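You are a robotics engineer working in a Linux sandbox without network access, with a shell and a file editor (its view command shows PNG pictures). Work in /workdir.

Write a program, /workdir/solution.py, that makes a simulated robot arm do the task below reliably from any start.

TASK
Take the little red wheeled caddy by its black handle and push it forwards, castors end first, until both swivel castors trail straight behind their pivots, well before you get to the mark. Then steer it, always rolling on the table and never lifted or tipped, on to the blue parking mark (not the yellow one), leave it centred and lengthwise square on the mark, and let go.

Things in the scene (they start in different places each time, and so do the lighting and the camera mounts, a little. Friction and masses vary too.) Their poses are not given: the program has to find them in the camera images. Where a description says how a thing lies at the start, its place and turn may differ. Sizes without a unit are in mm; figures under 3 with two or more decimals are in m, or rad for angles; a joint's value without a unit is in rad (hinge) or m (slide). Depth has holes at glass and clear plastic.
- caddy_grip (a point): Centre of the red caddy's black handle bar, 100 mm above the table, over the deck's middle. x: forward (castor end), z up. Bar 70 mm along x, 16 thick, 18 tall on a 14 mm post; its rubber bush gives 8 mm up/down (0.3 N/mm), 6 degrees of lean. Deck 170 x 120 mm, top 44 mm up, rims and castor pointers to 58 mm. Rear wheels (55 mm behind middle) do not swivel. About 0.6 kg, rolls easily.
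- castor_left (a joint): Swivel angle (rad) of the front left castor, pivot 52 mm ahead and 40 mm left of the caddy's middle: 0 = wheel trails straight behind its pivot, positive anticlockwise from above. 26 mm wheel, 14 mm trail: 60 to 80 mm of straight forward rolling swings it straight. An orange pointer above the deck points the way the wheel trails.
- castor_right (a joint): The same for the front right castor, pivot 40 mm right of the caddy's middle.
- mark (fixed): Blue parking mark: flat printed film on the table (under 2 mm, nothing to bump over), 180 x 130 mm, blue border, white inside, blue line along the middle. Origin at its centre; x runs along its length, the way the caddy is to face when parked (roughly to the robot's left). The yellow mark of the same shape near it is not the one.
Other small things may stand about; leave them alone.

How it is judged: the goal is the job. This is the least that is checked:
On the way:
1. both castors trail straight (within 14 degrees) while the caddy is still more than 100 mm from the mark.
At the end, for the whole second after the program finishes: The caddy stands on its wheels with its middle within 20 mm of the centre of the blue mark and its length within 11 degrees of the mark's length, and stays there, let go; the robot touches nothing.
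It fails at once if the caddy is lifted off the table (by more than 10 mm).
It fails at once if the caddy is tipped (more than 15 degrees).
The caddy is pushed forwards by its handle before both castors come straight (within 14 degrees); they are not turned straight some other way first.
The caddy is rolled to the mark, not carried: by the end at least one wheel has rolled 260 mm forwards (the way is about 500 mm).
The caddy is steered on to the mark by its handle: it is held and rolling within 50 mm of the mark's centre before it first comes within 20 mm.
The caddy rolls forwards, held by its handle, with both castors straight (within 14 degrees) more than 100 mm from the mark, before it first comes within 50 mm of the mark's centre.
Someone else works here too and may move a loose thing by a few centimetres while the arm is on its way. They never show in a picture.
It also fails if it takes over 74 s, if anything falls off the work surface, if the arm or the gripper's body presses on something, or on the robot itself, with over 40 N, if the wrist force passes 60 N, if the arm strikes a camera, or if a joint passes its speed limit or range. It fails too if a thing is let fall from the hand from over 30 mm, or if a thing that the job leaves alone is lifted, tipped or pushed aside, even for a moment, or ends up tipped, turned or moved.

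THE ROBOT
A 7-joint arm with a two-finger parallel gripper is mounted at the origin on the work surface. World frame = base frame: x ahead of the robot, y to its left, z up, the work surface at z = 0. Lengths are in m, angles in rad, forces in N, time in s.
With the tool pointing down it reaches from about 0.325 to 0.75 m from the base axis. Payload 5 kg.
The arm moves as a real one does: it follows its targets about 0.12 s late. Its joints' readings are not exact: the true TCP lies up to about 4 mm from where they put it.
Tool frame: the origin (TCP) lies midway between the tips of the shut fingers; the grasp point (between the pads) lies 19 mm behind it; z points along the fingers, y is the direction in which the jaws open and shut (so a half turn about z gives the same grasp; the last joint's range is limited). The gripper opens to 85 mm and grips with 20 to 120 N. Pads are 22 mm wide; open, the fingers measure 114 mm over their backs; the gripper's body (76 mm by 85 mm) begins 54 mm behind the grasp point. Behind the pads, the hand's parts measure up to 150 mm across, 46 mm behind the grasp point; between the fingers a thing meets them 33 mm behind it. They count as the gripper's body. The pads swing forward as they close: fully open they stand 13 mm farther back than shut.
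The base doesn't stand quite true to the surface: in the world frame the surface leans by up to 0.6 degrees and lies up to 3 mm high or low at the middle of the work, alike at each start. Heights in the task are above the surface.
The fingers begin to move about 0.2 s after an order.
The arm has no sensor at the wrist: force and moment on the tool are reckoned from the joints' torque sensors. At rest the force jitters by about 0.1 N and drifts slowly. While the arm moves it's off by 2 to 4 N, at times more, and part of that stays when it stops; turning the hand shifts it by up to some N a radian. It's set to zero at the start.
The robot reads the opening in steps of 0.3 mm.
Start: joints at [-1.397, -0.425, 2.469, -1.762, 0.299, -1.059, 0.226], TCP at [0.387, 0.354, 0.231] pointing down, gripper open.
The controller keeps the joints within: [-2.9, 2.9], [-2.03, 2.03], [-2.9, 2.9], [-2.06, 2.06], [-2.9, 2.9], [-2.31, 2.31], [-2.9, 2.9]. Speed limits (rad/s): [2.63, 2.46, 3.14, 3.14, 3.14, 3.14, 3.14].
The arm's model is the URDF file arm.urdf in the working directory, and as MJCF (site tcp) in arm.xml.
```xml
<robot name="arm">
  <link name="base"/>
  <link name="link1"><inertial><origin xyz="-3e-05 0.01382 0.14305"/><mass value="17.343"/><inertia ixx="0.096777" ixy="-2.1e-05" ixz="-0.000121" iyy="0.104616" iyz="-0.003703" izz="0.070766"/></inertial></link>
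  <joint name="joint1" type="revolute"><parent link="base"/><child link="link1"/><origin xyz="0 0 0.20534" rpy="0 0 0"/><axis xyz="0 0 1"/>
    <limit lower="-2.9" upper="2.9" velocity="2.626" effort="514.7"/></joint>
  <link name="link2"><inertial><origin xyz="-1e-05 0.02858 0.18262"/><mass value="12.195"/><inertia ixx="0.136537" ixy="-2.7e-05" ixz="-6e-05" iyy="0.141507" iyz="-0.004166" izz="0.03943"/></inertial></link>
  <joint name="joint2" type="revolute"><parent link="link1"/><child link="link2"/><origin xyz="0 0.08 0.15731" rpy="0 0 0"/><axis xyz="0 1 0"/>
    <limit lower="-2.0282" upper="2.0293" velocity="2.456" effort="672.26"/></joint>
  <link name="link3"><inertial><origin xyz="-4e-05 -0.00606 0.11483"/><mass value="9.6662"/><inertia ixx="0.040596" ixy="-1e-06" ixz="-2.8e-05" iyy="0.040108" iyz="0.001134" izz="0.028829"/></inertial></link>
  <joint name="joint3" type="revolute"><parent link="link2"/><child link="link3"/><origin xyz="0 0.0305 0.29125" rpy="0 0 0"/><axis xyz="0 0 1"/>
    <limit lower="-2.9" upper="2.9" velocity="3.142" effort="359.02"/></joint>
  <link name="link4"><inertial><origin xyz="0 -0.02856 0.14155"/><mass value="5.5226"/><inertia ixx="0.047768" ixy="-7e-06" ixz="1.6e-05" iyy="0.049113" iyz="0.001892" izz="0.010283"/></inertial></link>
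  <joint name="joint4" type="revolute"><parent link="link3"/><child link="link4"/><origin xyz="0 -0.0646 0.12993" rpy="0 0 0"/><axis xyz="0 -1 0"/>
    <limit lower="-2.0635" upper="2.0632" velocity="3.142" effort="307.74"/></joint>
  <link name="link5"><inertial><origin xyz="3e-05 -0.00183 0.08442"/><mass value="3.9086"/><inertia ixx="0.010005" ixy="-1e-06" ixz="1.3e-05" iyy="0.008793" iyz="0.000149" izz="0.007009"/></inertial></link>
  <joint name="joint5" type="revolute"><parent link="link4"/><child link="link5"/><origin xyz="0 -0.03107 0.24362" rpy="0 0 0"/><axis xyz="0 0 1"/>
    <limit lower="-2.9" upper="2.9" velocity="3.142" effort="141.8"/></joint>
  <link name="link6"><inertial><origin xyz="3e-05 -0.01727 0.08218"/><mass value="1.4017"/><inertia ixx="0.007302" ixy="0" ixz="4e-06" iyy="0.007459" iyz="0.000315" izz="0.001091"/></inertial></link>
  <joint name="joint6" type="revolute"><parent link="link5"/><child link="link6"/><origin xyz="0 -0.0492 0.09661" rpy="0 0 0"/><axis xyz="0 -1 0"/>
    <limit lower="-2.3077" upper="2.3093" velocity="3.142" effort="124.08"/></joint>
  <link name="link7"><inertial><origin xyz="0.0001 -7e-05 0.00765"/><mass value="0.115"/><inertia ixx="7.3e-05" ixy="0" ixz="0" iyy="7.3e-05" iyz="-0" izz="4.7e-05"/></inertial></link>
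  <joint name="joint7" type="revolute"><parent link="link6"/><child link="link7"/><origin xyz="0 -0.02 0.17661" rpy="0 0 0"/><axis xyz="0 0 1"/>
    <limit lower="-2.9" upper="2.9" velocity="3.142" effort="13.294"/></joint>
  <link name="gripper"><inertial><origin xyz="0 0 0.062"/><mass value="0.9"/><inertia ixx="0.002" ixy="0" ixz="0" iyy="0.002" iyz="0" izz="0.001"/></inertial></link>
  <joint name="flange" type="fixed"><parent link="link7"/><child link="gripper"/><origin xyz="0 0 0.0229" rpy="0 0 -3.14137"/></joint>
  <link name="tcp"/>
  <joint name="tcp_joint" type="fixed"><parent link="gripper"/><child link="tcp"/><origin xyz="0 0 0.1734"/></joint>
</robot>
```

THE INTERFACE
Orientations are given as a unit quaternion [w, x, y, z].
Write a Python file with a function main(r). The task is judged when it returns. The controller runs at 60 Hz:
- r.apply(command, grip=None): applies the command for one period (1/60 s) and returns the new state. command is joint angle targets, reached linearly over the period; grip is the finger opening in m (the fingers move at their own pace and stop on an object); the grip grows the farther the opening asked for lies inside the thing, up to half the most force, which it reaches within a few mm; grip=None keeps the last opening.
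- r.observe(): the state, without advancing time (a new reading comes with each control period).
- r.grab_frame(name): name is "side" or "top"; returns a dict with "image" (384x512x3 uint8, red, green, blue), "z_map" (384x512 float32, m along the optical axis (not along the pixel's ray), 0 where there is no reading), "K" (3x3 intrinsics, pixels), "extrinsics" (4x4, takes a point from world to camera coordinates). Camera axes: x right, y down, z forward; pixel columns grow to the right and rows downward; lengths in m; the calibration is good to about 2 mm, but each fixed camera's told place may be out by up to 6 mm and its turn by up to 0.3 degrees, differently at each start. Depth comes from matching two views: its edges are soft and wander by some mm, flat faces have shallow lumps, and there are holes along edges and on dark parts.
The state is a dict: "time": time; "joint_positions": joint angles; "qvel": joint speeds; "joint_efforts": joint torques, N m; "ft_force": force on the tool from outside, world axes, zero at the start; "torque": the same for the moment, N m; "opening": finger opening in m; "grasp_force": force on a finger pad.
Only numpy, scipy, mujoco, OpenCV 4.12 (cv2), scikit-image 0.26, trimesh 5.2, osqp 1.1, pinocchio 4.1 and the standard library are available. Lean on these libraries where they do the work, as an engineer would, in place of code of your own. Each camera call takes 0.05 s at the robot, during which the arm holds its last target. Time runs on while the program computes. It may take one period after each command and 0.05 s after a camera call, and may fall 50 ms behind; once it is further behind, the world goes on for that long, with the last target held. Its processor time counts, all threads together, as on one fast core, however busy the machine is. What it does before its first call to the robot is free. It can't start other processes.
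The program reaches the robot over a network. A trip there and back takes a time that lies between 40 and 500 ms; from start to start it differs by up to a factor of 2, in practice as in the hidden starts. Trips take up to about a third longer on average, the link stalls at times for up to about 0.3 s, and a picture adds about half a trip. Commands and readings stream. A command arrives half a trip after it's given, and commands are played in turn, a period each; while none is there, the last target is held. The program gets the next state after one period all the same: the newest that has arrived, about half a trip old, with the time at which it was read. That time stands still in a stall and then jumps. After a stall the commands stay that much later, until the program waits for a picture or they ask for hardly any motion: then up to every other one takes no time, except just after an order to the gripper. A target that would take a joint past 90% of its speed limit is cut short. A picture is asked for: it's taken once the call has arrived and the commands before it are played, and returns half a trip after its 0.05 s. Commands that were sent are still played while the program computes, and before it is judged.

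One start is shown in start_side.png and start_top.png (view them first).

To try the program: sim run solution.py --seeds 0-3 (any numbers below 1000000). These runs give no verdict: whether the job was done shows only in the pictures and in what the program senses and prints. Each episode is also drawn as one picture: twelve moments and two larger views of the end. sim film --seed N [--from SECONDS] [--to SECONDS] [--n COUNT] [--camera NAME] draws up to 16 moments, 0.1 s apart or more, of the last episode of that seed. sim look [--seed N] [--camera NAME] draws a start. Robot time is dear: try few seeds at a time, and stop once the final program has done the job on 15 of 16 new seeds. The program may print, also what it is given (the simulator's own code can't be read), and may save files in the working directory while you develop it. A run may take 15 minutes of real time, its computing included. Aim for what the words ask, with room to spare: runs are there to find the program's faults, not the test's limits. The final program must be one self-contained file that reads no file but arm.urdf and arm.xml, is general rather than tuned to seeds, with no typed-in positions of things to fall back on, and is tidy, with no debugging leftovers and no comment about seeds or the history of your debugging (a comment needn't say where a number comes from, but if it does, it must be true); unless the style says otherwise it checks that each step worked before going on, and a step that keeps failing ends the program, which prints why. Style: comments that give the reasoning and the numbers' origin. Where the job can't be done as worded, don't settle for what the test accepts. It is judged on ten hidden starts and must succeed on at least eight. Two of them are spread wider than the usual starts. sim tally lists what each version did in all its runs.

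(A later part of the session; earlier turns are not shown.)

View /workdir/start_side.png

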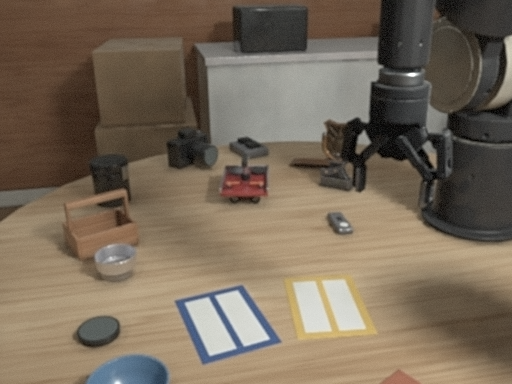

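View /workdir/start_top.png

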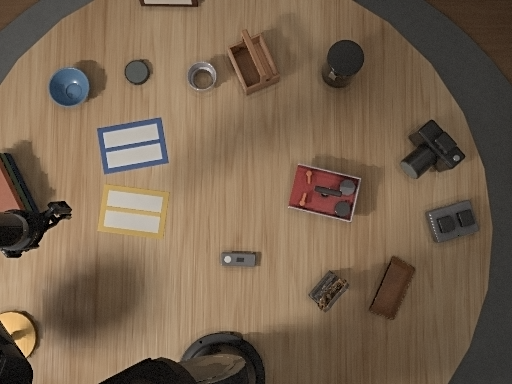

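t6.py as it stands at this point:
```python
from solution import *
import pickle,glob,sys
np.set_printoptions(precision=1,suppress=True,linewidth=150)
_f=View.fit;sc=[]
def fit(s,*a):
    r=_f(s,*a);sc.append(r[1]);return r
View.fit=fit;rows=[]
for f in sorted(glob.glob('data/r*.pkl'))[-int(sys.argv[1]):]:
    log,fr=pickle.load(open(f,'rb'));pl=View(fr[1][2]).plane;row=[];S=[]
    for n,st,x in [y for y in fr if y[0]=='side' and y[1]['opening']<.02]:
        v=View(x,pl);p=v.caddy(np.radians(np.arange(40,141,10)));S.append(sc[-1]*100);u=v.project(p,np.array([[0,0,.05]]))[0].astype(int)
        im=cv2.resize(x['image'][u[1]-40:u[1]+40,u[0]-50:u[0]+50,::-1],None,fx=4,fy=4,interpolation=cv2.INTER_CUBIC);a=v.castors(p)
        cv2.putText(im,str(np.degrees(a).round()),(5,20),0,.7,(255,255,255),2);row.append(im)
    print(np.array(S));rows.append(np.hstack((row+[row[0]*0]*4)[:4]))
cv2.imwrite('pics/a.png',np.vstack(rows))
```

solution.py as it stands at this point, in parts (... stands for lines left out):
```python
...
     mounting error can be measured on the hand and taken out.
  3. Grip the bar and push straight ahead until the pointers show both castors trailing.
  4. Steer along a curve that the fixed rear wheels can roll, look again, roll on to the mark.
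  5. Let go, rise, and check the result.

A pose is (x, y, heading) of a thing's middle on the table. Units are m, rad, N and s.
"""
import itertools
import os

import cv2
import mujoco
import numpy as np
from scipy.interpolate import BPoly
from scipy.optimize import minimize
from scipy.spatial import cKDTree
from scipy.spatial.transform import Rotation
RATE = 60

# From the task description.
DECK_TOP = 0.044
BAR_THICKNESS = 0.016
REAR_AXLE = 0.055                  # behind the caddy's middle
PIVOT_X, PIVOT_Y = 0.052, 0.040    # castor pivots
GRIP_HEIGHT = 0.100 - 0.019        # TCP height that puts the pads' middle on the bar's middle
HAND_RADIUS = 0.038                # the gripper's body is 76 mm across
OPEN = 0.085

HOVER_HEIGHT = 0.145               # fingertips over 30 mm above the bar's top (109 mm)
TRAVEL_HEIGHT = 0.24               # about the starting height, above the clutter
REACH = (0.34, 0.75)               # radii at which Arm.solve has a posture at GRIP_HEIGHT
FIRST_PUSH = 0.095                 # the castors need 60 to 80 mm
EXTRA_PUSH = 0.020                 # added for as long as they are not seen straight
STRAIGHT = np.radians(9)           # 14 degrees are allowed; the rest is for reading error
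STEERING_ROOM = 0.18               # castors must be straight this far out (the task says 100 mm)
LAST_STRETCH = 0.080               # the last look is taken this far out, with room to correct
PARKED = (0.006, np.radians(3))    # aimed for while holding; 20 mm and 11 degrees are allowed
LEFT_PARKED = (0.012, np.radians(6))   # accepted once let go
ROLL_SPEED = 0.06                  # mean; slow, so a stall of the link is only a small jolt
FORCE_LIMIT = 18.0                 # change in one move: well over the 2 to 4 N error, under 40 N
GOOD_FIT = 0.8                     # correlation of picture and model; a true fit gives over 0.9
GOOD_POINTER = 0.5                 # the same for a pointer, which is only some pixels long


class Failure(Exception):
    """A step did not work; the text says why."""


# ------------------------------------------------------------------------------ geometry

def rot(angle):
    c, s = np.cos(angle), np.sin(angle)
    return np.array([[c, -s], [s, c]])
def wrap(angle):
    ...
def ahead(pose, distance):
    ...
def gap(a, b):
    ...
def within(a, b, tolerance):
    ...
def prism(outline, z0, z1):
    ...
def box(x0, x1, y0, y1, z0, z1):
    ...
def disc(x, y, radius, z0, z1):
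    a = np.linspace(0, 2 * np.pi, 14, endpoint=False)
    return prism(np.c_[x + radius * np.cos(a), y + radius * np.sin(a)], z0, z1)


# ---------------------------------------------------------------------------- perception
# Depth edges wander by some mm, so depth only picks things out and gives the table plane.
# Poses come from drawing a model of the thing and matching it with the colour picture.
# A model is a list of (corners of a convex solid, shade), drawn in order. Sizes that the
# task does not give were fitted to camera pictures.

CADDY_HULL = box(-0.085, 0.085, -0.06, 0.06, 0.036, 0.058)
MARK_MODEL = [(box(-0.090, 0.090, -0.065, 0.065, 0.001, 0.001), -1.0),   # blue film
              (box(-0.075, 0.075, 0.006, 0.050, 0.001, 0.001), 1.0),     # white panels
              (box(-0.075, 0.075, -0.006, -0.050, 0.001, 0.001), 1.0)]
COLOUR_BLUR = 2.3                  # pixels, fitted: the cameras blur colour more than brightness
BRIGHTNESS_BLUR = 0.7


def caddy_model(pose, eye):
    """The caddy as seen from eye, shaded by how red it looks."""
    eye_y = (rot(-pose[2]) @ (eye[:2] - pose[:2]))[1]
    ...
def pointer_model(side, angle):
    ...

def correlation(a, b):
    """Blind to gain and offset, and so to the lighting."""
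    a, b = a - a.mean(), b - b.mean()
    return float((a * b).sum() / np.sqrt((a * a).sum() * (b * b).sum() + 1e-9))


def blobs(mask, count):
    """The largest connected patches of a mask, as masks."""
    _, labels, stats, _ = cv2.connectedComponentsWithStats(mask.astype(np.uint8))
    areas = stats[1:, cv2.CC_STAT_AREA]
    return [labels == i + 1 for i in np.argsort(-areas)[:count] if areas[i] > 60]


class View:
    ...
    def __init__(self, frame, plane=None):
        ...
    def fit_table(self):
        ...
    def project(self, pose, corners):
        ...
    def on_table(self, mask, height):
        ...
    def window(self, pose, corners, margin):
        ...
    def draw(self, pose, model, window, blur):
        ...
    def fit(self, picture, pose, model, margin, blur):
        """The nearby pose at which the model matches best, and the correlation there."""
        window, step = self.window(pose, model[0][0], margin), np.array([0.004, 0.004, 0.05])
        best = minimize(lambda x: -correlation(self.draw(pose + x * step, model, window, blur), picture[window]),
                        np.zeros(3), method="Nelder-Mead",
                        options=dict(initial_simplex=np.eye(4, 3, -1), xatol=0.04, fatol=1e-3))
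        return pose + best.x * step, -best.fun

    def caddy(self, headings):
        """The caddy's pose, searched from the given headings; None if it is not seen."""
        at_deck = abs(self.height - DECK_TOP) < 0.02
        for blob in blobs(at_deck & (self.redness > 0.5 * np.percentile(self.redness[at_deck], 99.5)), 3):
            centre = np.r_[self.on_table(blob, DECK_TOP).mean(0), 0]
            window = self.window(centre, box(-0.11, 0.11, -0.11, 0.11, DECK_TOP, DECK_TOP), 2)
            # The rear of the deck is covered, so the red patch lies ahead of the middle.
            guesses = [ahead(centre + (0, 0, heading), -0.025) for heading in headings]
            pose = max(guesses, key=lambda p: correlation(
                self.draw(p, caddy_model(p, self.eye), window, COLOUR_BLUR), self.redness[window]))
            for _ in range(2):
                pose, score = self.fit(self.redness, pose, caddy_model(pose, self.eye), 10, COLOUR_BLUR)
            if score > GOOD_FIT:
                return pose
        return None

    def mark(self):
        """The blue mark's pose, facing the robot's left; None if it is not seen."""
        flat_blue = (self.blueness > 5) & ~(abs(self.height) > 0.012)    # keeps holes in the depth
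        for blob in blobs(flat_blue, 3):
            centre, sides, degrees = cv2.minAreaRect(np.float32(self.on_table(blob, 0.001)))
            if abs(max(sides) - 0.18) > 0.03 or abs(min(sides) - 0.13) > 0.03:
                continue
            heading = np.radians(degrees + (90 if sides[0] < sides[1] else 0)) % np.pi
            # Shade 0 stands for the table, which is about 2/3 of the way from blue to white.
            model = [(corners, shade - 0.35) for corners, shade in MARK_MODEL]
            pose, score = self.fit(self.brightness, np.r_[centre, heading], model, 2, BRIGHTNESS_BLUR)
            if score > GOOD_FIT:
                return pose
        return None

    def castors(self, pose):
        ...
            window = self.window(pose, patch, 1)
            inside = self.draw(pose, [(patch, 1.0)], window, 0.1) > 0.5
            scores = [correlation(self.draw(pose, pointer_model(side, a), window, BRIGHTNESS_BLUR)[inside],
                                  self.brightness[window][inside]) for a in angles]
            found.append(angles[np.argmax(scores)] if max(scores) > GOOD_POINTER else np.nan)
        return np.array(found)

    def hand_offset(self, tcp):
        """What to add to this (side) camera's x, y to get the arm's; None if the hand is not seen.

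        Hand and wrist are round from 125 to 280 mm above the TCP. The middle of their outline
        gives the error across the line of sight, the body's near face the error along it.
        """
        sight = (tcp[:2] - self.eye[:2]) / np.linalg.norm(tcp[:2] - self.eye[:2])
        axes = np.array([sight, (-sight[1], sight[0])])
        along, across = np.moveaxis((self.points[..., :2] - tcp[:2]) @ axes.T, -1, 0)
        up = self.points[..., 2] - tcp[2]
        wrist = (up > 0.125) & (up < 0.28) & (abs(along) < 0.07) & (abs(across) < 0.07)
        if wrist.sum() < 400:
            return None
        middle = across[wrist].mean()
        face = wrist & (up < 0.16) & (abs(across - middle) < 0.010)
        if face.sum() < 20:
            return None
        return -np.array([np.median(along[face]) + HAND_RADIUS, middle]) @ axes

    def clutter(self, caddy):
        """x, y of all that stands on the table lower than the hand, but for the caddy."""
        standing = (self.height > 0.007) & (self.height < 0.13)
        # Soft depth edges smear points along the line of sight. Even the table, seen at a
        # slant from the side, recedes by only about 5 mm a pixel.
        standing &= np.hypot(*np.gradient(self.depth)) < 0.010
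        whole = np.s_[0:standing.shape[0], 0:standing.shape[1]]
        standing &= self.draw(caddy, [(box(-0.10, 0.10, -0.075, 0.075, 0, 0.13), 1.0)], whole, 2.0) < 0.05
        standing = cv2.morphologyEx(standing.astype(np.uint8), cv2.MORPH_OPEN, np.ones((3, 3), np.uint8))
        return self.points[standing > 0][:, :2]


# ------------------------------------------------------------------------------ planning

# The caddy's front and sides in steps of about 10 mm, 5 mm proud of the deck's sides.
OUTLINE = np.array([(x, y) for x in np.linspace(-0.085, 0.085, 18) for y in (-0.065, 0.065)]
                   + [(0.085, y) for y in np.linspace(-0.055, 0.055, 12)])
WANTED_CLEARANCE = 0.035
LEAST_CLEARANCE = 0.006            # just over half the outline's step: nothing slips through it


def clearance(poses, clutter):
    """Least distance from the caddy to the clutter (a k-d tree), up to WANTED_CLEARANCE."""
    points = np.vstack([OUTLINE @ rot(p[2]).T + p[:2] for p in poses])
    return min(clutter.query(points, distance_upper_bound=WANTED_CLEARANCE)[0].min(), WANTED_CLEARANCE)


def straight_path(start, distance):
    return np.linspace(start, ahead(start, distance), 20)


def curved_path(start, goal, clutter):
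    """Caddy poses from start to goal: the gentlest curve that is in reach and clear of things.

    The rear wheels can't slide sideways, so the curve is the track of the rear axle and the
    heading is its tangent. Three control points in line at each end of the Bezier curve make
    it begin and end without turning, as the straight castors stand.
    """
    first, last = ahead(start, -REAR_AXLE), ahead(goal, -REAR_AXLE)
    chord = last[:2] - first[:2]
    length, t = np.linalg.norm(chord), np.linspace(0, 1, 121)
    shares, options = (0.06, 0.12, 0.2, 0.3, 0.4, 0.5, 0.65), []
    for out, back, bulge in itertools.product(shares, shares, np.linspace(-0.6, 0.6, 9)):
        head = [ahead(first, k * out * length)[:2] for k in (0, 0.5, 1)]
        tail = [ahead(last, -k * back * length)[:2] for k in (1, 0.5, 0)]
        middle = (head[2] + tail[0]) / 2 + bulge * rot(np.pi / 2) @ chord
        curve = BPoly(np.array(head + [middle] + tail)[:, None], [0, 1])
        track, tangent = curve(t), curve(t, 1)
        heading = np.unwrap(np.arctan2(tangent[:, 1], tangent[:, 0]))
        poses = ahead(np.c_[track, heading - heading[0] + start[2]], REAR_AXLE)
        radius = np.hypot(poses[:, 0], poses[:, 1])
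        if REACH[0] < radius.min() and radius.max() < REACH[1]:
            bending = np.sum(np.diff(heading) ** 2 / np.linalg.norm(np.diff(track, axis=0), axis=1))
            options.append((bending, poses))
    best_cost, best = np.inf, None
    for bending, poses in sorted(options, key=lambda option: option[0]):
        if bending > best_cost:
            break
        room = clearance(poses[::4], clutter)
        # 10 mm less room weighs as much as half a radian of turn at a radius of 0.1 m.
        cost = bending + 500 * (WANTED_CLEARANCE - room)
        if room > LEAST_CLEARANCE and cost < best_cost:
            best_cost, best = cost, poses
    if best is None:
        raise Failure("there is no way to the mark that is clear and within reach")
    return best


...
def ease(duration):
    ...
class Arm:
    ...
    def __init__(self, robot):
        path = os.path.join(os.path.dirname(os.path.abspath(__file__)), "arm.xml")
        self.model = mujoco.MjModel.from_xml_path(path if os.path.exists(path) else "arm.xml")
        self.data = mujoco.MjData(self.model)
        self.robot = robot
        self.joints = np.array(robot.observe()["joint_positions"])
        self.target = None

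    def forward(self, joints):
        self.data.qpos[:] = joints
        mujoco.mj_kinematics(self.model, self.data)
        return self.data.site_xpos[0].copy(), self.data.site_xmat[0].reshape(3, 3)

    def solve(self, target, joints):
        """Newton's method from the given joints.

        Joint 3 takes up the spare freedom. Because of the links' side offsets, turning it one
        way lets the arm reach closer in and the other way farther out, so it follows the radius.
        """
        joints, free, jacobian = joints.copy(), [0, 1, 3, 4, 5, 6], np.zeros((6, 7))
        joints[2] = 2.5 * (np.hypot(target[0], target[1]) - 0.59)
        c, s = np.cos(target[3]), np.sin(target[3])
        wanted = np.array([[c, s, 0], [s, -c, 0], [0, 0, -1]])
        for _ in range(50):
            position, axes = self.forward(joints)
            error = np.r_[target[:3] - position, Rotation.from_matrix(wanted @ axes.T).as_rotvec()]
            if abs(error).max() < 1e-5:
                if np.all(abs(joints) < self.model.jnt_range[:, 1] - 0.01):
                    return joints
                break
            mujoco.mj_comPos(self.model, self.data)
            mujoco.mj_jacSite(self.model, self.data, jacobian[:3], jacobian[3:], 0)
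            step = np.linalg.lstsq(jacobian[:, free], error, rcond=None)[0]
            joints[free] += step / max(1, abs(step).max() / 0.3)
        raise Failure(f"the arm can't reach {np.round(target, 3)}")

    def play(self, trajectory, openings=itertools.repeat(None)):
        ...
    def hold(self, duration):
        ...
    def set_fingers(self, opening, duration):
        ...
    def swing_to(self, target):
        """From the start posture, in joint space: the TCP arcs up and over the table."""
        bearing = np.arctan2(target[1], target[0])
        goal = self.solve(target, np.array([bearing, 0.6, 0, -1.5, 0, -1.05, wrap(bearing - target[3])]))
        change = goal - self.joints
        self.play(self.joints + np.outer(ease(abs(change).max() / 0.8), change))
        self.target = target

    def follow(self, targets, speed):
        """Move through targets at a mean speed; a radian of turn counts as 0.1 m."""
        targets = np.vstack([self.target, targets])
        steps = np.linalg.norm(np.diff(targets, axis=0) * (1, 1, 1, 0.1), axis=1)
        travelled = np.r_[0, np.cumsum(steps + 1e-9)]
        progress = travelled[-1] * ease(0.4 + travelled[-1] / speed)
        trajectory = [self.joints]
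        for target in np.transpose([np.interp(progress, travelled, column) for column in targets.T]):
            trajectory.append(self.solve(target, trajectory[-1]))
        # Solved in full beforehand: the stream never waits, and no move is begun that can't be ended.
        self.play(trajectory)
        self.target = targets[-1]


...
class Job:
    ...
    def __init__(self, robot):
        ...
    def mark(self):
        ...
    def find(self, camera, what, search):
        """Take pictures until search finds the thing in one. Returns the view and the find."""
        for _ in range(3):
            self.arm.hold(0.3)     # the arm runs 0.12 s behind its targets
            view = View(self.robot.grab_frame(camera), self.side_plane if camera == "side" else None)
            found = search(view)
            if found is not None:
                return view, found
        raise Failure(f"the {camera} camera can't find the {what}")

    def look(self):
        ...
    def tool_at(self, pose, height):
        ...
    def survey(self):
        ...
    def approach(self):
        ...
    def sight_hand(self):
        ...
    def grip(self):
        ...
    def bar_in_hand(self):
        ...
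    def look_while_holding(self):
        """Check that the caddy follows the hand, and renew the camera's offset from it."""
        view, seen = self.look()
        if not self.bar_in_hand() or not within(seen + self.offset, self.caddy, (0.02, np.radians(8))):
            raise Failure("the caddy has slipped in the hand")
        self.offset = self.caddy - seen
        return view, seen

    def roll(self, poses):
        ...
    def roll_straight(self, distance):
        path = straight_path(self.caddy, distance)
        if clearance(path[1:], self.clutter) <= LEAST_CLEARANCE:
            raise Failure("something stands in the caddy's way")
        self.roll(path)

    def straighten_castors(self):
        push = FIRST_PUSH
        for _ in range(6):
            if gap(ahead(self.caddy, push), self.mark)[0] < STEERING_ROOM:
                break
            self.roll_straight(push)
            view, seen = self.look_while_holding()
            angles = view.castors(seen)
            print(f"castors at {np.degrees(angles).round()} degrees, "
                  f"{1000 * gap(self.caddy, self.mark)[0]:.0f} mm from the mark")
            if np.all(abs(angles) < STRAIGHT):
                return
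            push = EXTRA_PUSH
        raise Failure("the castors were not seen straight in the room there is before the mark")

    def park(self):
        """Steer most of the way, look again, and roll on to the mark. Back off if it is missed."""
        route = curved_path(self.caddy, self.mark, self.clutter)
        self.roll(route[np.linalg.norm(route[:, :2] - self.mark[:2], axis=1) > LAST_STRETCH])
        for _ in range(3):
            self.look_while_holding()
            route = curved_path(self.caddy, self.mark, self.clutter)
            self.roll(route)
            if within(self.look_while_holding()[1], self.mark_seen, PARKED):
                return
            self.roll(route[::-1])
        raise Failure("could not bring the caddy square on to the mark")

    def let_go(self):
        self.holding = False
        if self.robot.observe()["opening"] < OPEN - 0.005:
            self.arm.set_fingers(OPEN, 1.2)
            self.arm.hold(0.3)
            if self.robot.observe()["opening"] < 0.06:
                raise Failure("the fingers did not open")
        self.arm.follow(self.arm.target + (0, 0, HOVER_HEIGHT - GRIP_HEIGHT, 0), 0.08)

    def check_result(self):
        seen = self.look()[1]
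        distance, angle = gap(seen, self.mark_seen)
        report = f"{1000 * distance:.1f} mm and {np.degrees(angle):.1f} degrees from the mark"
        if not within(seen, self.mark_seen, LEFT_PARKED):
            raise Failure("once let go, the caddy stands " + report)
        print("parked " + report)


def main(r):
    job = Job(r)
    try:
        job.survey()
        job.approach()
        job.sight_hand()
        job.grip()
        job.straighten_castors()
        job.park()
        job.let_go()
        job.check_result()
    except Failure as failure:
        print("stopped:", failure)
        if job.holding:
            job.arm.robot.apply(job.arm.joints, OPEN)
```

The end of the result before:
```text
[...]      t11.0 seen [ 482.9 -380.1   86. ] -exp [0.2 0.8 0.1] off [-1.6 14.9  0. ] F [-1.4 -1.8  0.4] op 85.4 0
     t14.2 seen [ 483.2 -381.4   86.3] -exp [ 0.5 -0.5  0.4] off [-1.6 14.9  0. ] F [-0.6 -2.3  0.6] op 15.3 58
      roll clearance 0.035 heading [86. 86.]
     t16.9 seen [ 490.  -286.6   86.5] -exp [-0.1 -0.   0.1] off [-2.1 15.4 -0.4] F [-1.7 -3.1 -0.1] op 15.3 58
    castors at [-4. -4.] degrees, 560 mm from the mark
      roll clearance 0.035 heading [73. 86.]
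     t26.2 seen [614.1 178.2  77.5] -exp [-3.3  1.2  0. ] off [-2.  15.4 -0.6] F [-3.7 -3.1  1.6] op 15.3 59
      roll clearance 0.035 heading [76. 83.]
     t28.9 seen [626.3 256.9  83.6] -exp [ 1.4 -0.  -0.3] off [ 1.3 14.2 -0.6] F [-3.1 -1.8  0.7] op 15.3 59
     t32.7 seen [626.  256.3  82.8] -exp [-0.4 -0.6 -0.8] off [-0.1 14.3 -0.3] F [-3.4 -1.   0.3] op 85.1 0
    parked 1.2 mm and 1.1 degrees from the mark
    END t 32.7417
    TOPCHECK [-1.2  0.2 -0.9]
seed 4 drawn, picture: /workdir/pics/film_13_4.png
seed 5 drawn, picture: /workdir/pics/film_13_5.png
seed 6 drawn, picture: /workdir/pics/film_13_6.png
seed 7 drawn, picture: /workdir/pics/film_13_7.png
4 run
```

```bash
cd /workdir; cat > t7.py <<'E'
from solution import *
import pickle,glob,sys
np.set_printoptions(precision=1,suppress=True,linewidth=170)
class R:
    def observe(s):return dict(joint_positions=np.zeros(7))
arm=Arm(R());runs=[]
for f in sorted(glob.glob('data/r*.pkl')):
    log,fr=pickle.load(open(f,'rb'));pl=View(fr[1][2]).plane;run=[]
    for n,st,x in [y for y in fr if y[0]=='side' and y[1]['opening']<.02]:
        p,A=arm.forward(st['joint_positions']);run.append((View(x,pl),np.r_[p[:2],np.arctan2(A[1,0],A[0,0])%np.pi]))
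    runs.append(run)
def fit(self,picture,pose,model,margin,blur):
    window, step = self.window(pose, model[0][0], margin), np.array([0.004, 0.004, 0.05])
    t=picture[window];lo=np.percentile(t,25);hi=np.percentile(t,97);t=np.minimum(t,lo+CL*(hi-lo))
    best = minimize(lambda x: -correlation(np.minimum(self.draw(pose + x * step, model, window, blur),CL), t),np.zeros(3), method="Nelder-Mead",options=dict(initial_simplex=np.eye(4, 3, -1), xatol=0.04, fatol=1e-3))
    return pose + best.x * step, -best.fun
View.fit=fit
for CL in (2,.75,.6,.45):
    E=[];A=[];B=[];PP=[]
    for i,run in enumerate(runs):
        for v,t in run:
            p=v.caddy(t[2]+np.radians([-10,0,10]));E.append(np.degrees(p[2]-t[2]));PP.append(p)
            for k in (0,1):
                a=np.zeros(2*len(runs)+2);a[2*i+k]=1;a[-2]=-(np.cos,np.sin)[k](t[2]);a[-1]=k*t[1];A.append(a);B.append((p-t)[k]*1e3)
    x=np.linalg.lstsq(np.array(A),B,rcond=None)[0];print(CL,'yaw',np.mean(E).round(2),np.std(E).round(2),np.abs(E).max().round(1),'delta,scale',x[-2:],'res',np.std(A@x-B).round(2))
    if CL==.6:P6=PP
def castors(self,pose):
    angles,found=np.radians(np.arange(-180,180,10)),[]
    for side in (1,-1):
        patch = box(0.018, 0.080, 0.006 * side, 0.054 * side, 0.056, 0.056);window = self.window(pose, patch, 1);inside = self.draw(pose, [(patch, 1.0)], window, 0.1) > 0.5
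        def cost(x): return -correlation(self.draw(pose+(x[1]*.002,x[2]*.002,0), pointer_model(side, x[0]*.15), window, BRIGHTNESS_BLUR)[inside],self.brightness[window][inside])
        st=sorted(([a/.15,0,0] for a in angles),key=cost)[:3]
        b=min((minimize(cost,s,method='Nelder-Mead',options=dict(initial_simplex=np.eye(4,3,-1)+s,xatol=.05,fatol=1e-3)) for s in st),key=lambda r:r.fun);found+=[np.degrees(b.x[0]*.15),b.x[1]*2,b.x[2]*2,-b.fun*100]
    return np.array(found)
i=0
for run in runs:
    for v,t in run: print(np.degrees(v.castors(P6[i])),castors(v,P6[i]));i+=1
    print()
E
OMP_NUM_THREADS=1 python3 t7.py
```

```text
2 yaw 0.41 0.8 2.4 delta,scale [ 9.4 -5.9] res 1.13
0.75 yaw 0.29 0.83 2.3 delta,scale [ 8.9 -3.5] res 1.26
0.6 yaw 0.3 0.8 2.4 delta,scale [ 9.  -2.1] res 1.15
0.45 yaw 0.22 1.01 3.8 delta,scale [ 8.6 -1.9] res 1.2
[ 42. -64.] [ 39.4   1.    1.1  89.6 -62.2   0.2   1.3  87.1]
[ 0. -4.] [-2.5  0.4  3.2 85.6  1.1 -1.3  0.8 82.3]
[-12. -16.] [-12.6   0.4   3.1  85.2 -14.8  -0.2   1.2  87.4]
[-22. -32.] [-15.9  -1.6   0.7  81.3 -24.5  -1.5   2.1  88.1]

[ 112. -106.] [100.1   3.8   3.2  89.2 -94.5   2.9   1.4  87.2]
[4. 4.] [-3.5  3.5  3.2 85.9 -5.3  3.5  2.5 80.4]
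[10.  8.] [ 3.1  1.9  1.2 82.6  3.7  1.9 -1.7 79.5]
[-20. -22.] [-21.2   0.7   3.4  75.9 -24.7   0.6   0.3  80.7]

[112. -46.] [106.3   0.    1.7  94.4 -40.9   0.1   3.   87.4]
[-2. -2.] [-0.5 -0.4  0.7 90.1 -0.2 -0.1  1.9 86.9]
[ 0. -2.] [-5.3  0.4  4.4 78.7 -3.1 -1.   3.3 81. ]
[-44. -74.] [-37.2  -0.4   2.2  84.6 -65.9  -0.4   2.9  85.7]

[120. -42.] [121.9   1.8   0.7  91.2 -41.7   1.5   1.4  90.4]
[8. 4.] [ 1.6  1.7 -3.  86.1  0.5  1.1 -1.8 88. ]
[6. 2.] [-2.2  2.2 -0.8 87.9 -0.6  1.2 -0.2 87.4]
[4. 0.] [-0.4  1.3 -1.7 85.4 -2.4  0.9 -0.3 79.8]
[14. 12.] [ 9.1  1.7 -0.2 86.8  7.6  1.3 -1.2 78.8]

[124. -62.] [122.7  -2.1   0.   93.  -52.1  -1.    2.   90.2]
[-2. -4.] [ 3.  -1.1  0.1 87.5  3.8 -2.2  2.5 89.9]
[-18. -22.] [-13.3  -1.4   2.9  87.  -15.6  -1.9   2.7  86.8]
[-34. -52.] [-29.8  -2.1  -0.8  78.5 -43.5  -2.1   1.7  85.5]

[ 76. -82.] [ 79.7  -1.5   0.1  93.1 -82.4  -0.7  -0.5  91.3]
[-2. -2.] [ 2.1 -1.4 -0.2 89.8  1.8 -0.9  0.9 89.4]
[4. 4.] [ 3.3 -0.   1.3 86.2  3.1  0.4  0.2 88.3]
[12. 12.] [15.1 -0.9  0.4 83.1 13.8 -0.4  0.1 88.4]
```

```bash
cd /workdir; python3 - <<'E'
s=open('solution.py').read()
def rep(a,b):
    global s
    assert s.count(a)==1,a
    s=s.replace(a,b)
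def between(a,b,new):
    global s
    i=s.index(a);j=s.index(b,i);s=s[:i]+new+s[j:]
rep("import os\n","")
between("        path = os.path","        self.data =",'        self.model = mujoco.MjModel.from_xml_path("arm.xml")\n')
rep("HAND_RADIUS = 0.038                # the gripper's body is 76 mm across\n","")
between("HOVER_HEIGHT =","\n\nclass Failure",'''HOVER_HEIGHT = 0.130               # open fingertips stand 13 mm higher: 34 mm over the bar's top
TRAVEL_HEIGHT = 0.24               # about the starting height, above the clutter
REACH = (0.34, 0.75)               # radii at which Arm.solve has a posture at GRIP_HEIGHT
FIRST_PUSH = 0.080                 # the task gives 60 to 80 mm for the castors to swing straight
EXTRA_PUSH = 0.020                 # added for as long as they are not seen straight
STRAIGHT = np.radians(9)           # 14 degrees are allowed; the rest is for reading error
STEERING_ROOM = 0.15               # castors must be straight this far out (the task says 100 mm)
LAST_STRETCH = 0.080               # the last look is taken this far out, with room to correct
PARKED = (0.008, np.radians(4))    # asked for while holding; 20 mm and 11 degrees are allowed
LEFT_PARKED = (0.012, np.radians(6))   # asked for once let go
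ROLL_SPEED = 0.06                  # mean; slow, so a stall of the link is only a small jolt
FORCE_LIMIT = 18.0                 # change in one move: well over the reading's error, under 40 N
GOOD_FIT = 0.8                     # correlation of picture and model; true fits measured over 0.9
GOOD_POINTER = 0.6                 # the same for a pointer, some pixels long; measured over 0.75
''')
between("CADDY_HULL =","COLOUR_BLUR =",'''# Shaded by brightness, with the table at 0, about two thirds of the way from blue to white.
MARK_MODEL = [(box(-0.090, 0.090, -0.065, 0.065, 0.001, 0.001), -2.0),   # blue film
              (box(-0.075, 0.075, 0.006, 0.050, 0.001, 0.001), 1.0),     # white panels
              (box(-0.075, 0.075, -0.006, -0.050, 0.001, 0.001), 1.0)]
# From the near face of the gripper's body to its axis. The body's radius is 38 mm, but with
# that the side camera put the grip 9 mm ahead of the bar's middle (measured by how the caddy
# swung round the TCP in turns), so the 9 mm are taken off.
HAND_FACE = 0.029
''')
rep("+ HAND_RADIUS,","+ HAND_FACE,")
rep('''def blobs(''','''def climb(score, start):
    """The nearest peak of score(x) and its height. x has 3 parts, scaled to steps of about 1."""
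    best = minimize(lambda x: -score(x), start, method="Nelder-Mead",
                    options=dict(initial_simplex=start + np.eye(4, 3, -1), xatol=0.04, fatol=1e-3))
    return best.x, -best.fun


def blobs(''')
between("        best = minimize(lambda x: -correlation(self.draw(pose + x","\n    def caddy(",'''        x, score = climb(lambda x: correlation(self.draw(pose + x * step, model, window, blur), picture[window]),
                         np.zeros(3))
        return pose + x * step, score
''')
between("            centre, sides, degrees","    def hand_offset",'''            centre, _, degrees = cv2.minAreaRect(np.float32(self.on_table(blob, 0.001)))
            # Take the side that points most to the left: the long one may be cut by the frame.
            pose = np.r_[centre, np.radians((degrees - 45) % 90 + 45)]
            for _ in range(2):
                pose, score = self.fit(self.brightness, pose, MARK_MODEL, 2, BRIGHTNESS_BLUR)
            if score > GOOD_FIT:
                return pose
        return None

    def castor(self, pose, side):
        """A castor's swivel angle, read from its pointer; nan if that can't be read.

        2 mm of error in the caddy's pose would look like 6 degrees, so the pointer is free to
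        slide a little, and its direction comes from its shape alone.
        """
        patch = box(0.018, 0.080, 0.006 * side, 0.054 * side, 0.056, 0.056)    # the deck around it
        window = self.window(pose, patch, 1)
        inside = self.draw(pose, [(patch, 1.0)], window, 0.1) > 0.5
        step = np.array([0.002, 0.002, 0.15])

        def score(x):
            dx, dy, angle = x * step
            if np.hypot(dx, dy) > 0.008:
                return -1.0
            drawn = self.draw(pose + (dx, dy, 0), pointer_model(side, angle), window, BRIGHTNESS_BLUR)
            return correlation(drawn[inside], self.brightness[window][inside])

        starts = sorted((np.array([0, 0, a]) / step for a in np.radians(np.arange(-180, 180, 10))), key=score)
        x, best = max((climb(score, start) for start in starts[-4:]), key=lambda peak: peak[1])
        return wrap(x[2] * step[2]) if best > GOOD_POINTER else np.nan

    def castors(self, pose):
        return np.array([self.castor(pose, side) for side in (1, -1)])

''')
rep("        self.target = None\n","")
rep("        self.target = target\n","")
rep("        self.target = targets[-1]\n","")
rep("    def solve(",'''    @property
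    def target(self):
        """The target last sent."""
        position, axes = self.forward(self.joints)
        return np.r_[position, np.arctan2(axes[1, 0], axes[0, 0])]

    def solve(''')
rep("        targets = np.vstack([self.target, targets])\n","        targets = np.vstack([self.target, targets])\n        targets[:, 3] = np.unwrap(targets[:, 3])\n")
rep('''        self.offset = self.caddy - seen
''','''        # Position only: the pads lie flat on the bar, so the arm knows the heading better.
        self.offset[:2] = self.caddy[:2] - seen[:2]
''')
rep('''            if gap(ahead(self.caddy, push), self.mark)[0] < STEERING_ROOM:
''','''            push = min(push, gap(self.caddy, self.mark)[0] - STEERING_ROOM)
            if push < 0.005:
''')
between("        for _ in range(3):\n            self.look_while_holding()",'        raise Failure("could not bring','''        for attempt in range(3):
            if attempt:
                self.roll(route[::-1])
            self.look_while_holding()
            route = curved_path(self.caddy, self.mark, self.clutter)
            self.roll(route)
            if within(self.look_while_holding()[1], self.mark_seen, PARKED):
                return
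''')
between("    def let_go","    def check_result",'''    def let_go(self):
        """Open the fingers and rise clear of the bar."""
        self.holding = False
        if self.robot.observe()["opening"] < OPEN - 0.005:
            self.arm.set_fingers(OPEN, 1.2)
            self.arm.hold(0.3)
            if self.robot.observe()["opening"] < 0.06:
                raise Failure("the fingers did not open")
        self.arm.follow(self.arm.target + (0, 0, HOVER_HEIGHT - GRIP_HEIGHT, 0), 0.08)

''')
rep('''            job.arm.robot.apply(job.arm.joints, OPEN)
''','''            with contextlib.suppress(Failure):     # the first reason is the one that matters
                job.let_go()
''')
rep("import itertools\n","import contextlib\nimport itertools\n")
open('solution.py','w').write(s)
E
cat > t8.py <<'E'
from solution import *
import solution,pickle,glob,time
np.set_printoptions(precision=1,suppress=True,linewidth=170);U=np.array([1e3,1e3,57.3])
for f in sorted(glob.glob('data/r*.pkl')):
    log,fr=pickle.load(open(f,'rb'));x=fr[1][2];v=View(x);m=v.mark();o=[]
    for cut in (.06,.04):
        row=int(v.project(m,np.array([[cut,0,0]]))[0,1]);y=dict(x,image=x['image'][:row],z_map=x['z_map'][:row]);k=View(y,v.plane).mark();o.append(None if k is None else (k-m)*U)
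    ys=[v.fit(v.brightness,m+(dx*np.sign(.53-m[0]),dy,0),MARK_MODEL,2,.7)[1] for dx in (.14,.17) for dy in (-.03,.03)]
    print(m*U,o,'yellow score',round(max(ys),2))
class R:
    def observe(s):return dict(joint_positions=np.array([-1.397,-0.425,2.469,-1.762,0.299,-1.059,0.226]),ft_force=np.zeros(3))
    def apply(s,q,g=None):s.Q.append(q);return s.observe()
rng=np.random.default_rng(0);res=[]
for i in range(150):
    r=R();r.Q=[];j=Job(r);j.table=np.zeros(3)
    j.caddy=np.array([rng.uniform(.44,.62),rng.uniform(-.43,-.13),np.radians(rng.uniform(58,122))]);j.mark_seen=np.array([rng.choice([.45,.62])+rng.uniform(-.035,.035),rng.uniform(.17,.28),np.radians(rng.uniform(70,110))])
    g=np.mgrid[-.015:.015:6j,-.045:.045:12j].reshape(2,-1).T;j.clutter=cKDTree(g@rot(rng.uniform(-.5,.5)).T+(rng.uniform(.29,.33),rng.uniform(-.06,.09)));c0=j.caddy.copy()
    try:
        route=np.vstack([j.caddy,curved_path(ahead(j.caddy,FIRST_PUSH),j.mark,j.clutter)]);l=np.arctan2(route[:,1],route[:,0])-route[:,2];j.flip=min((0.,-np.pi),key=lambda f:abs(l-f).max())
        j.approach();z=min(j.arm.forward(q)[0][2] for q in r.Q[:-80:5]);j.arm.follow(j.tool_at(j.caddy,GRIP_HEIGHT),.08);j.roll_straight(FIRST_PUSH)
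        route=curved_path(j.caddy,j.mark,j.clutter);j.roll(route[np.linalg.norm(route[:,:2]-j.mark[:2],axis=1)>LAST_STRETCH]);j.mark_seen[:2]+=rng.normal(0,.003,2);r2=curved_path(j.caddy,j.mark,j.clutter);j.roll(r2);j.arm.follow(j.arm.target+(0,0,.049,0),.08)
        res.append([len(r.Q)/60,abs(np.diff(r.Q,axis=0)).max()*60,z*1e3,clearance(np.vstack([route,r2]),j.clutter)*1e3,*np.degrees([route[:,2].min(),route[:,2].max()]),abs(np.array(r.Q)[:,6]).max()])
    except Failure as e: print(c0*U,j.mark*U,j.clutter.data.mean(0)*1e3,e)
print(len(res),np.min(res,0),np.max(res,0))
E
OMP_NUM_THREADS=1 python3 t8.py
```

```text
[448.9 204.6  79. ] [array([-0.1, -0. , -0.1]), array([-0. , -0.2, -0.2])] yellow score 0.59
[624.  214.1 100.2] [array([ 0. , -0.5,  0.1]), array([-0. , -0.5,  0.2])] yellow score 0.44
[456.9 221.6  80.5] [array([ 0. ,  0. , -0.1]), array([-0.,  0., -0.])] yellow score 0.74
[616.7 218.1  85.2] [array([ 0.1,  0.7, -0. ]), array([ 0.1,  0.6, -0. ])] yellow score 0.56
[445.3 218.4  87. ] [array([0. , 0.4, 0.1]), array([ 0.1,  0.4, -0. ])] yellow score 0.64
[624.9 256.9  83.9] [array([-0.1, -0.8,  0. ]), array([-0. , -0.7,  0. ])] yellow score 0.74
[ 442.6 -170.9  120.8] [595.4 277.  105.6] [309.2 -25.1] there is no way to the mark that is clear and within reach
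149 [ 13.7   1.2 231.4  18.9  42.3  79.4   1.3] [ 20.5   1.2 231.5  35.  100.5 136.7   2.5]
```

```bash
cd /workdir; python3 - <<'E'
s=open('solution.py').read()
a='''BRIGHTNESS_BLUR)
            if score > GOOD_FIT:
                return pose
        return None

    def castor('''
assert a in s
s=s.replace(a,'''BRIGHTNESS_BLUR)
            if score > best_score:
                best, best_score = pose, score
        return best

    def castor(''')
s=s.replace("        for blob in blobs(flat_blue, 3):","        best, best_score = None, GOOD_FIT\n        for blob in blobs(flat_blue, 3):")
open('solution.py','w').write(s)
E
./mk.sh; cp dev.py inj.py; cat >> inj.py <<'E'
_s=Job.survey
def sv(s): _s(s);s.caddy=s.caddy+(.03,-.03,.25)
Job.survey=sv
_l=Job.look;N=[0]
def lk(s):
    v,p=_l(s);N[0]+=1
    if N[0] in (1,5): p=p+(.02,0,0)
    if N[0]==12: p=p+(0,.011,0)
    return v,p
Job.look=lk
E
sim run inj.py --seeds 8
```

```text
seed 8: ran (47.8 s, 2.17 s of it while the program computed)
  peaks (forces smoothed over 0.04 s; joint_speed as a share of its limit): {'wrist_N': 2.93, 'joint_speed': 0.42}; upsets: ['caddy was moved 16 mm at 5.6 s']
  printed:
    caddy at [ 0.57  -0.369  1.436], mark at [0.436 0.262 1.685], castors at [ 56. -54.] degrees
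     t7.7 seen [ 597.7 -352.1   82.3] -exp [ -2.5  50.7 -14.3] off [0.  4.1 0. ] F [ 2.4  8.3 -1.1] op 85.4 0
     t9.2 seen [ 577.5 -353.1   82.3] -exp [-20.2  -1.    0. ] off [0.  4.1 0. ] F [ 4.1  8.1 -0.7] op 85.4 0
     t9.8 seen [ 577.6 -352.2   82.7] -exp [-20.1  -0.1   0.4] off [0.  4.1 0. ] F [ 3.3  9.  -0.7] op 85.4 0
     t11.1 seen [ 577.6 -352.3   82.7] -exp [-0.  -0.1  0. ] off [0.  4.1 0. ] F [3.2 7.7 0.7] op 85.4 0
     t12.7 seen [ 597.6 -352.1   82.4] -exp [20.   0.1 -0.3] off [0.  4.1 0. ] F [3.  8.1 0.9] op 85.4 0
     t14.3 seen [ 577.5 -352.2   82.7] -exp [-0.  0.  0.] off [0.  4.1 0. ] F [ 3.  10.  -1.5] op 85.4 0
     t15.3 seen [ 577.8 -352.9   82.9] -exp [ 0.3 -0.8  0.1] off [0.  4.1 0. ] F [ 3.5 10.2 -1.8] op 85.4 0
     t16.9 seen [ 577.5 -352.1   82.5] -exp [-0.1  0.  -0.2] off [0.  4.1 0. ] F [ 2.   9.1 -0.1] op 85.4 0
     t19.9 seen [ 576.5 -352.1   82.6] -exp [-1.   0.1 -0.1] off [0.  4.1 0. ] F [ 3.1  9.2 -0.8] op 15.0 58
      roll clearance 0.035 heading [83. 83.]
     t22.2 seen [ 586.5 -274.    82.3] -exp [-0.2 -1.3 -0.4] off [1.1 4.  0. ] F [0.4 7.2 1.1] op 15.0 58
    castors at [0. 2.] degrees, 557 mm from the mark
      roll clearance 0.002 heading [ 83. 115.]
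     t31.8 seen [443.7 178.2 100.6] -exp [ 0.3 -2.1  0.2] off [1.3 5.3 0. ] F [ 0.7  7.  -0.1] op 15.0 58
      roll clearance 0.009 heading [ 97. 100.]
     t34.4 seen [436.2 273.3  97.1] -exp [ 0.4 11.   0.5] off [1.  7.4 0. ] F [0.8 6.1 0.6] op 15.0 58
      roll clearance 0.009 heading [ 97. 100.]
     t36.8 seen [444.2 178.3 101.3] -exp [  0.  -10.9   0.9] off [ 0.6 -3.6  0. ] F [ 2.5  8.2 -0.8] op 15.0 59
      roll clearance 0.009 heading [ 97. 100.]
     t39.3 seen [435.9 262.3  97.1] -exp [ 0.1 -0.   0.6] off [0.6 7.3 0. ] F [-0.4  8.5  0.5] op 15.0 59
     t42.8 seen [435.1 262.3  96.5] -exp [-0.7 -0.  -0.1] off [0.4 7.3 0. ] F [ 3.1  8.1 -0.3] op 85.1 0
    parked 0.6 mm and 0.1 degrees from the mark
    END t 42.8333
    TOPCHECK [-0.8  1.7 -0.2]
seed 8 drawn, picture: /workdir/pics/film_14_8.png
1 run
```

```bash
cd /workdir; cat > t9.py <<'E'
from solution import *
import pickle,glob,sys
f=sorted(glob.glob('data/r*.pkl'))[-1];log,fr=pickle.load(open(f,'rb'))
T=View(fr[0][2]);S0=View(fr[1][2]);H=np.radians(np.arange(40,140,10));a=T.clutter(T.caddy(H));m=S0.mark()
sd=[y for y in fr[2:] if y[0]=='side' and y[1]['time']<17.5]
im=np.full((768,1024,3),255,'u1');px=lambda q:np.c_[512-q[:,1]*750,740-q[:,0]*750].astype(int)
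def dr(q,col):
    for u in px(q):cv2.circle(im,tuple(map(int,u)),1,col,-1)
dr(a,(255,0,0))
for y in sd:
    S=View(y[2],S0.plane);b=S.clutter(S.caddy(H));dr(b,(0,0,255));k=np.linalg.norm(b-m[:2],axis=1)<.15;print(y[1]['time'],k.sum(),b[k].mean(0) if k.any() else '')
dr(OUTLINE@rot(m[2]).T+m[:2],(0,150,0));k=np.linalg.norm(a-m[:2],axis=1)<.15;print(k.sum(),a[k].mean(0))
h=cv2.applyColorMap(np.clip(np.nan_to_num(T.height)*5000+50,0,255).astype('u1'),cv2.COLORMAP_TURBO)
cv2.imwrite('pics/a.png',np.hstack([im,np.vstack([fr[0][2]['image'][...,::-1],h])]))
E
python3 t9.py
```

View /workdir/pics/a.png

```text
6.5083 0 
7.0583 0 
7.5833 0 
9.15 0 
9.775 0 
10.9917 0 
12.6 0 
14.2083 0 
15.225 0 
16.85 0 
9 [0.45854216 0.26166469]
```

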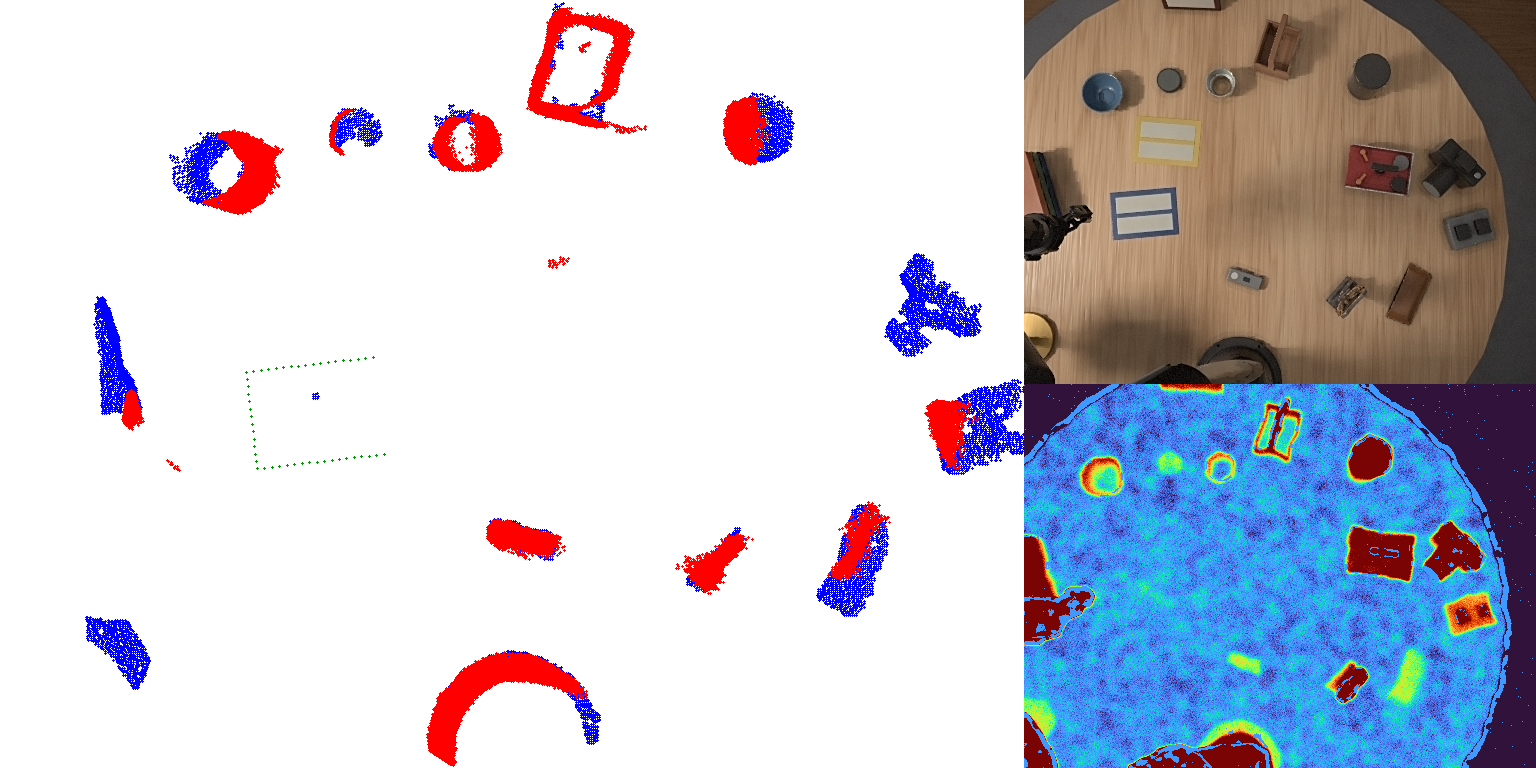

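```bash
cd /workdir; cat > t10.py <<'E'
from solution import *
import pickle,glob
np.set_printoptions(precision=1,suppress=True,linewidth=170)
H=np.radians(np.arange(40,140,10));F=[]
for f in glob.glob('data/r*.pkl'):
    log,fr=pickle.load(open(f,'rb'));pl=View(fr[1][2]).plane;F+=[('top',fr[0][2],None)]+[('side',y[2],pl) for y in fr[2:] if y[0]=='side' and y[1]['opening']>.08 and y[1]['time']<17.5]
for f in glob.glob('data/f*.pkl'):
    d=pickle.load(open(f,'rb'));F+=[('top',x,None) for x in d['top']]
O={}
for n,x,pl in F:
    v=View(x,pl);c=v.caddy(H);s=(v.height>.006)&(v.height<.13)&(np.hypot(*np.gradient(v.depth))<.01)
    s&=v.draw(c,[(box(-0.10,0.10,-0.075,0.075,0,0.13),1.0)],np.s_[0:384,0:512],2.)<.05
    s=cv2.morphologyEx(s.astype('u1'),cv2.MORPH_OPEN,np.ones((3,3),'u1'));k,l=cv2.connectedComponents(s)
    for i in range(1,k):
        p=v.points[l==i].mean(0)
        if .25<p[0]<.73 and -.45<p[1]<.42:O.setdefault((n,'dev' if p[0]<.38 and -.15<p[1]<.15 else 'trophy' if p[0]<.36 and p[1]<0 else 'other'),[]).append([(l==i).sum(),np.median(v.height[l==i])*1e3,p[0]*1e3,p[1]*1e3])
print(len(F))
for k,o in O.items():
    o=np.array(o);print(k,len(o));print(o[np.argsort(o[:,0])][np.linspace(0,len(o)-1,min(len(o),12)).astype(int)].T)
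E
OMP_NUM_THREADS=1 python3 t10.py
```

```text
59
('top', 'dev') 19
[[363.  368.  392.  399.  419.  427.  432.  434.  441.  444.  475.  485. ]
 [ 12.5  12.5  12.8  13.4  13.8  13.3  13.8  14.5  14.5  13.6  14.   14.6]
 [300.3 319.8 301.1 328.3 288.4 312.5 306.2 269.8 262.8 322.  289.7 300.3]
 [ 48.1  77.3  45.7 -21.2  48.6  61.9 -45.3 -14.6 -65.5  72.3  45.9  -4.9]]
('side', 'dev') 42
[[   9.   233.   249.   256.   263.   284.   297.   322.   353.   367.   396.   460. ]
 [   6.5   13.9   15.1   15.3   12.6   18.7   12.7   14.6   14.5   13.2   14.1   13.8]
 [ 360.5  305.5  272.   268.4  306.5  275.1  335.1  270.   295.1  319.3  324.3  324.6]
 [-128.8  -33.1  -52.6  -53.3  -34.5    2.9   -1.4   -3.    59.6   58.3   74.6   72.4]]
('top', 'trophy') 8
[[  30.    53.    67.    84.   112.   257.   300.   300. ]
 [  39.6   30.5   33.1   21.8   30.    25.5   25.5   25.6]
 [ 257.2  272.4  267.2  271.   268.5  252.8  255.9  254.6]
 [-274.6 -286.  -286.9 -290.2 -287.9 -262.1 -267.2 -266. ]]
('side', 'trophy') 17
[[   9.     9.     9.     9.    12.    18.    19.    29.    83.    97.   103.   137. ]
 [   8.     6.8    7.5    6.8    7.    11.     7.7    8.3   11.9   10.9   11.1   11.3]
 [ 353.7  347.7  283.1  355.2  351.8  268.   293.8  313.9  272.8  276.5  266.8  270.6]
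 [-306.4 -177.4 -199.7 -197.4 -200.1 -449.6 -342.  -319.5 -448.8 -449.4 -447.7 -448.6]]
('side', 'other') 15
[[   6.     6.     9.     9.     9.    16.    17.    18.    37.    49.    52.    97. ]
 [  36.7   37.7    6.6    7.3    7.2    6.6    7.7    7.3    7.2    7.     7.3    7.5]
 [ 718.2  716.9  612.6  441.2  632.5  429.6  636.3  646.3  583.3  639.9  612.1  642. ]
 [ 407.6  407.8  189.   266.9  -79.3  307.3 -211.1  -50.5    1.5  -56.9  244.7  -63.9]]
('top', 'other') 5
[[  9.    9.    9.   28.   30. ]
 [  7.8   7.9   7.7   7.5  10.7]
 [458.5 609.4 618.9 384.9 729.6]
 [261.7 188.1 294.4 -77.4 372.1]]
```

```bash
cd /workdir; python3 - <<'E'
s=open('solution.py').read()
def rep(a,b):
    global s
    assert s.count(a)==1,a
    s=s.replace(a,b)
rep("self.height > 0.007)","self.height > 0.006)")
rep('''        return self.points[standing > 0][:, :2]
''','''        # Lumps in the table's depth measured up to 8 mm in median height and 100 pixels in size.
        count, labels, stats, _ = cv2.connectedComponentsWithStats(standing)
        area = stats[:, cv2.CC_STAT_AREA]
        real = [i for i in range(1, count)
                if area[i] > 200 or (area[i] > 20 and np.median(self.height[labels == i]) > 0.0095)]
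        return self.points[np.isin(labels, real)][:, :2]
''')
rep('''OUTLINE = np.array([(x, y) for x in np.linspace(-0.085, 0.085, 18) for y in (-0.065, 0.065)]
                   + [(0.085, y) for y in np.linspace(-0.055, 0.055, 12)])
''','''FRONT = np.array([(0.085, y) for y in np.linspace(-0.065, 0.065, 14)])
OUTLINE = np.vstack([FRONT, [(x, y) for x in np.linspace(-0.085, 0.075, 17) for y in (-0.065, 0.065)]])
''')
rep("LEAST_CLEARANCE = 0.006            # just over half the outline's step: nothing slips through it","LEAST_CLEARANCE = 0.006            # just over half the outline's step")
rep("def clearance(poses, clutter):","def clearance(poses, clutter, outline=OUTLINE):")
rep("[OUTLINE @ rot(p[2])","[outline @ rot(p[2])")
rep("clearance(poses[::4], clutter)","clearance(poses[::2], clutter)")
rep("clearance(path[1:], self.clutter)","clearance(path, self.clutter, FRONT)")
rep('''def straight_path(start, distance):
    return np.linspace(start, ahead(start, distance), 20)


''','')
rep("straight_path(self.caddy, distance)","np.linspace(self.caddy, ahead(self.caddy, distance), 20)")
open('solution.py','w').write(s)
E
./mk.sh; sim run dev.py --seeds 100-103 | grep -v '^     t'
```

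```text
seed 100: ran (34.88 s, 1.29 s of it while the program computed)
  peaks (forces smoothed over 0.04 s; joint_speed as a share of its limit): {'wrist_N': 2.13, 'joint_speed': 0.4}
  printed:
    caddy at [ 0.508 -0.326  1.665], mark at [0.458 0.234 1.391], castors at [ 90. -74.] degrees
      roll clearance 0.035 heading [96. 96.]
    castors at [1. 1.] degrees, 469 mm from the mark
      roll clearance 0.035 heading [ 95. 102.]
      roll clearance 0.035 heading [80. 95.]
    parked 1.0 mm and 0.0 degrees from the mark
    END t 29.9667
    TOPCHECK [-0.9 -0.5 -0.2]
seed 101: ran (36.23 s, 1.17 s of it while the program computed)
  peaks (forces smoothed over 0.04 s; joint_speed as a share of its limit): {'wrist_N': 1.93, 'joint_speed': 0.38}
  printed:
    caddy at [ 0.562 -0.369  1.538], mark at [0.624 0.26  1.61 ], castors at [ 44. -50.] degrees
      roll clearance 0.035 heading [90. 90.]
    castors at [1. 2.] degrees, 548 mm from the mark
      roll clearance 0.035 heading [81. 90.]
      roll clearance 0.035 heading [85. 92.]
    parked 0.2 mm and 0.5 degrees from the mark
    END t 31.1417
    TOPCHECK [-1.5  1.2 -0.7]
seed 102: ran (34.77 s, 2.12 s of it while the program computed)
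  peaks (forces smoothed over 0.04 s; joint_speed as a share of its limit): {'wrist_N': 2.08, 'joint_speed': 0.42}; upsets: ['caddy was moved 26 mm at 4.8 s']
  printed:
    caddy at [ 0.618 -0.189  1.917], mark at [0.436 0.227 1.492], castors at [ 85. -47.] degrees
      roll clearance 0.035 heading [111. 111.]
    castors at [-3.  0.] degrees, 361 mm from the mark
      roll clearance 0.006 heading [111. 116.]
      roll clearance 0.006 heading [ 85. 115.]
    parked 0.2 mm and 0.8 degrees from the mark
    END t 29.8167
    TOPCHECK [-1.2  0.4 -0.8]
seed 103: ran (33.13 s, 1.23 s of it while the program computed)
  peaks (forces smoothed over 0.04 s; joint_speed as a share of its limit): {'wrist_N': 2.34, 'joint_speed': 0.38}; upsets: ['caddy was moved 18 mm at 4.3 s']
  printed:
    caddy at [ 0.573 -0.21   1.521], mark at [0.637 0.195 1.717], castors at [ 120. -100.] degrees
      roll clearance 0.035 heading [88. 88.]
    castors at [0. 1.] degrees, 350 mm from the mark
      roll clearance 0.035 heading [69. 88.]
      roll clearance 0.035 heading [81. 98.]
    parked 0.5 mm and 0.2 degrees from the mark
    END t 28.2083
    TOPCHECK [-2.1  0.6  0.1]
seed 100 drawn, picture: /workdir/pics/film_18_100.png
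seed 101 drawn, picture: /workdir/pics/film_18_101.png
seed 102 drawn, picture: /workdir/pics/film_18_102.png
seed 103 drawn, picture: /workdir/pics/film_18_103.png
4 run
```

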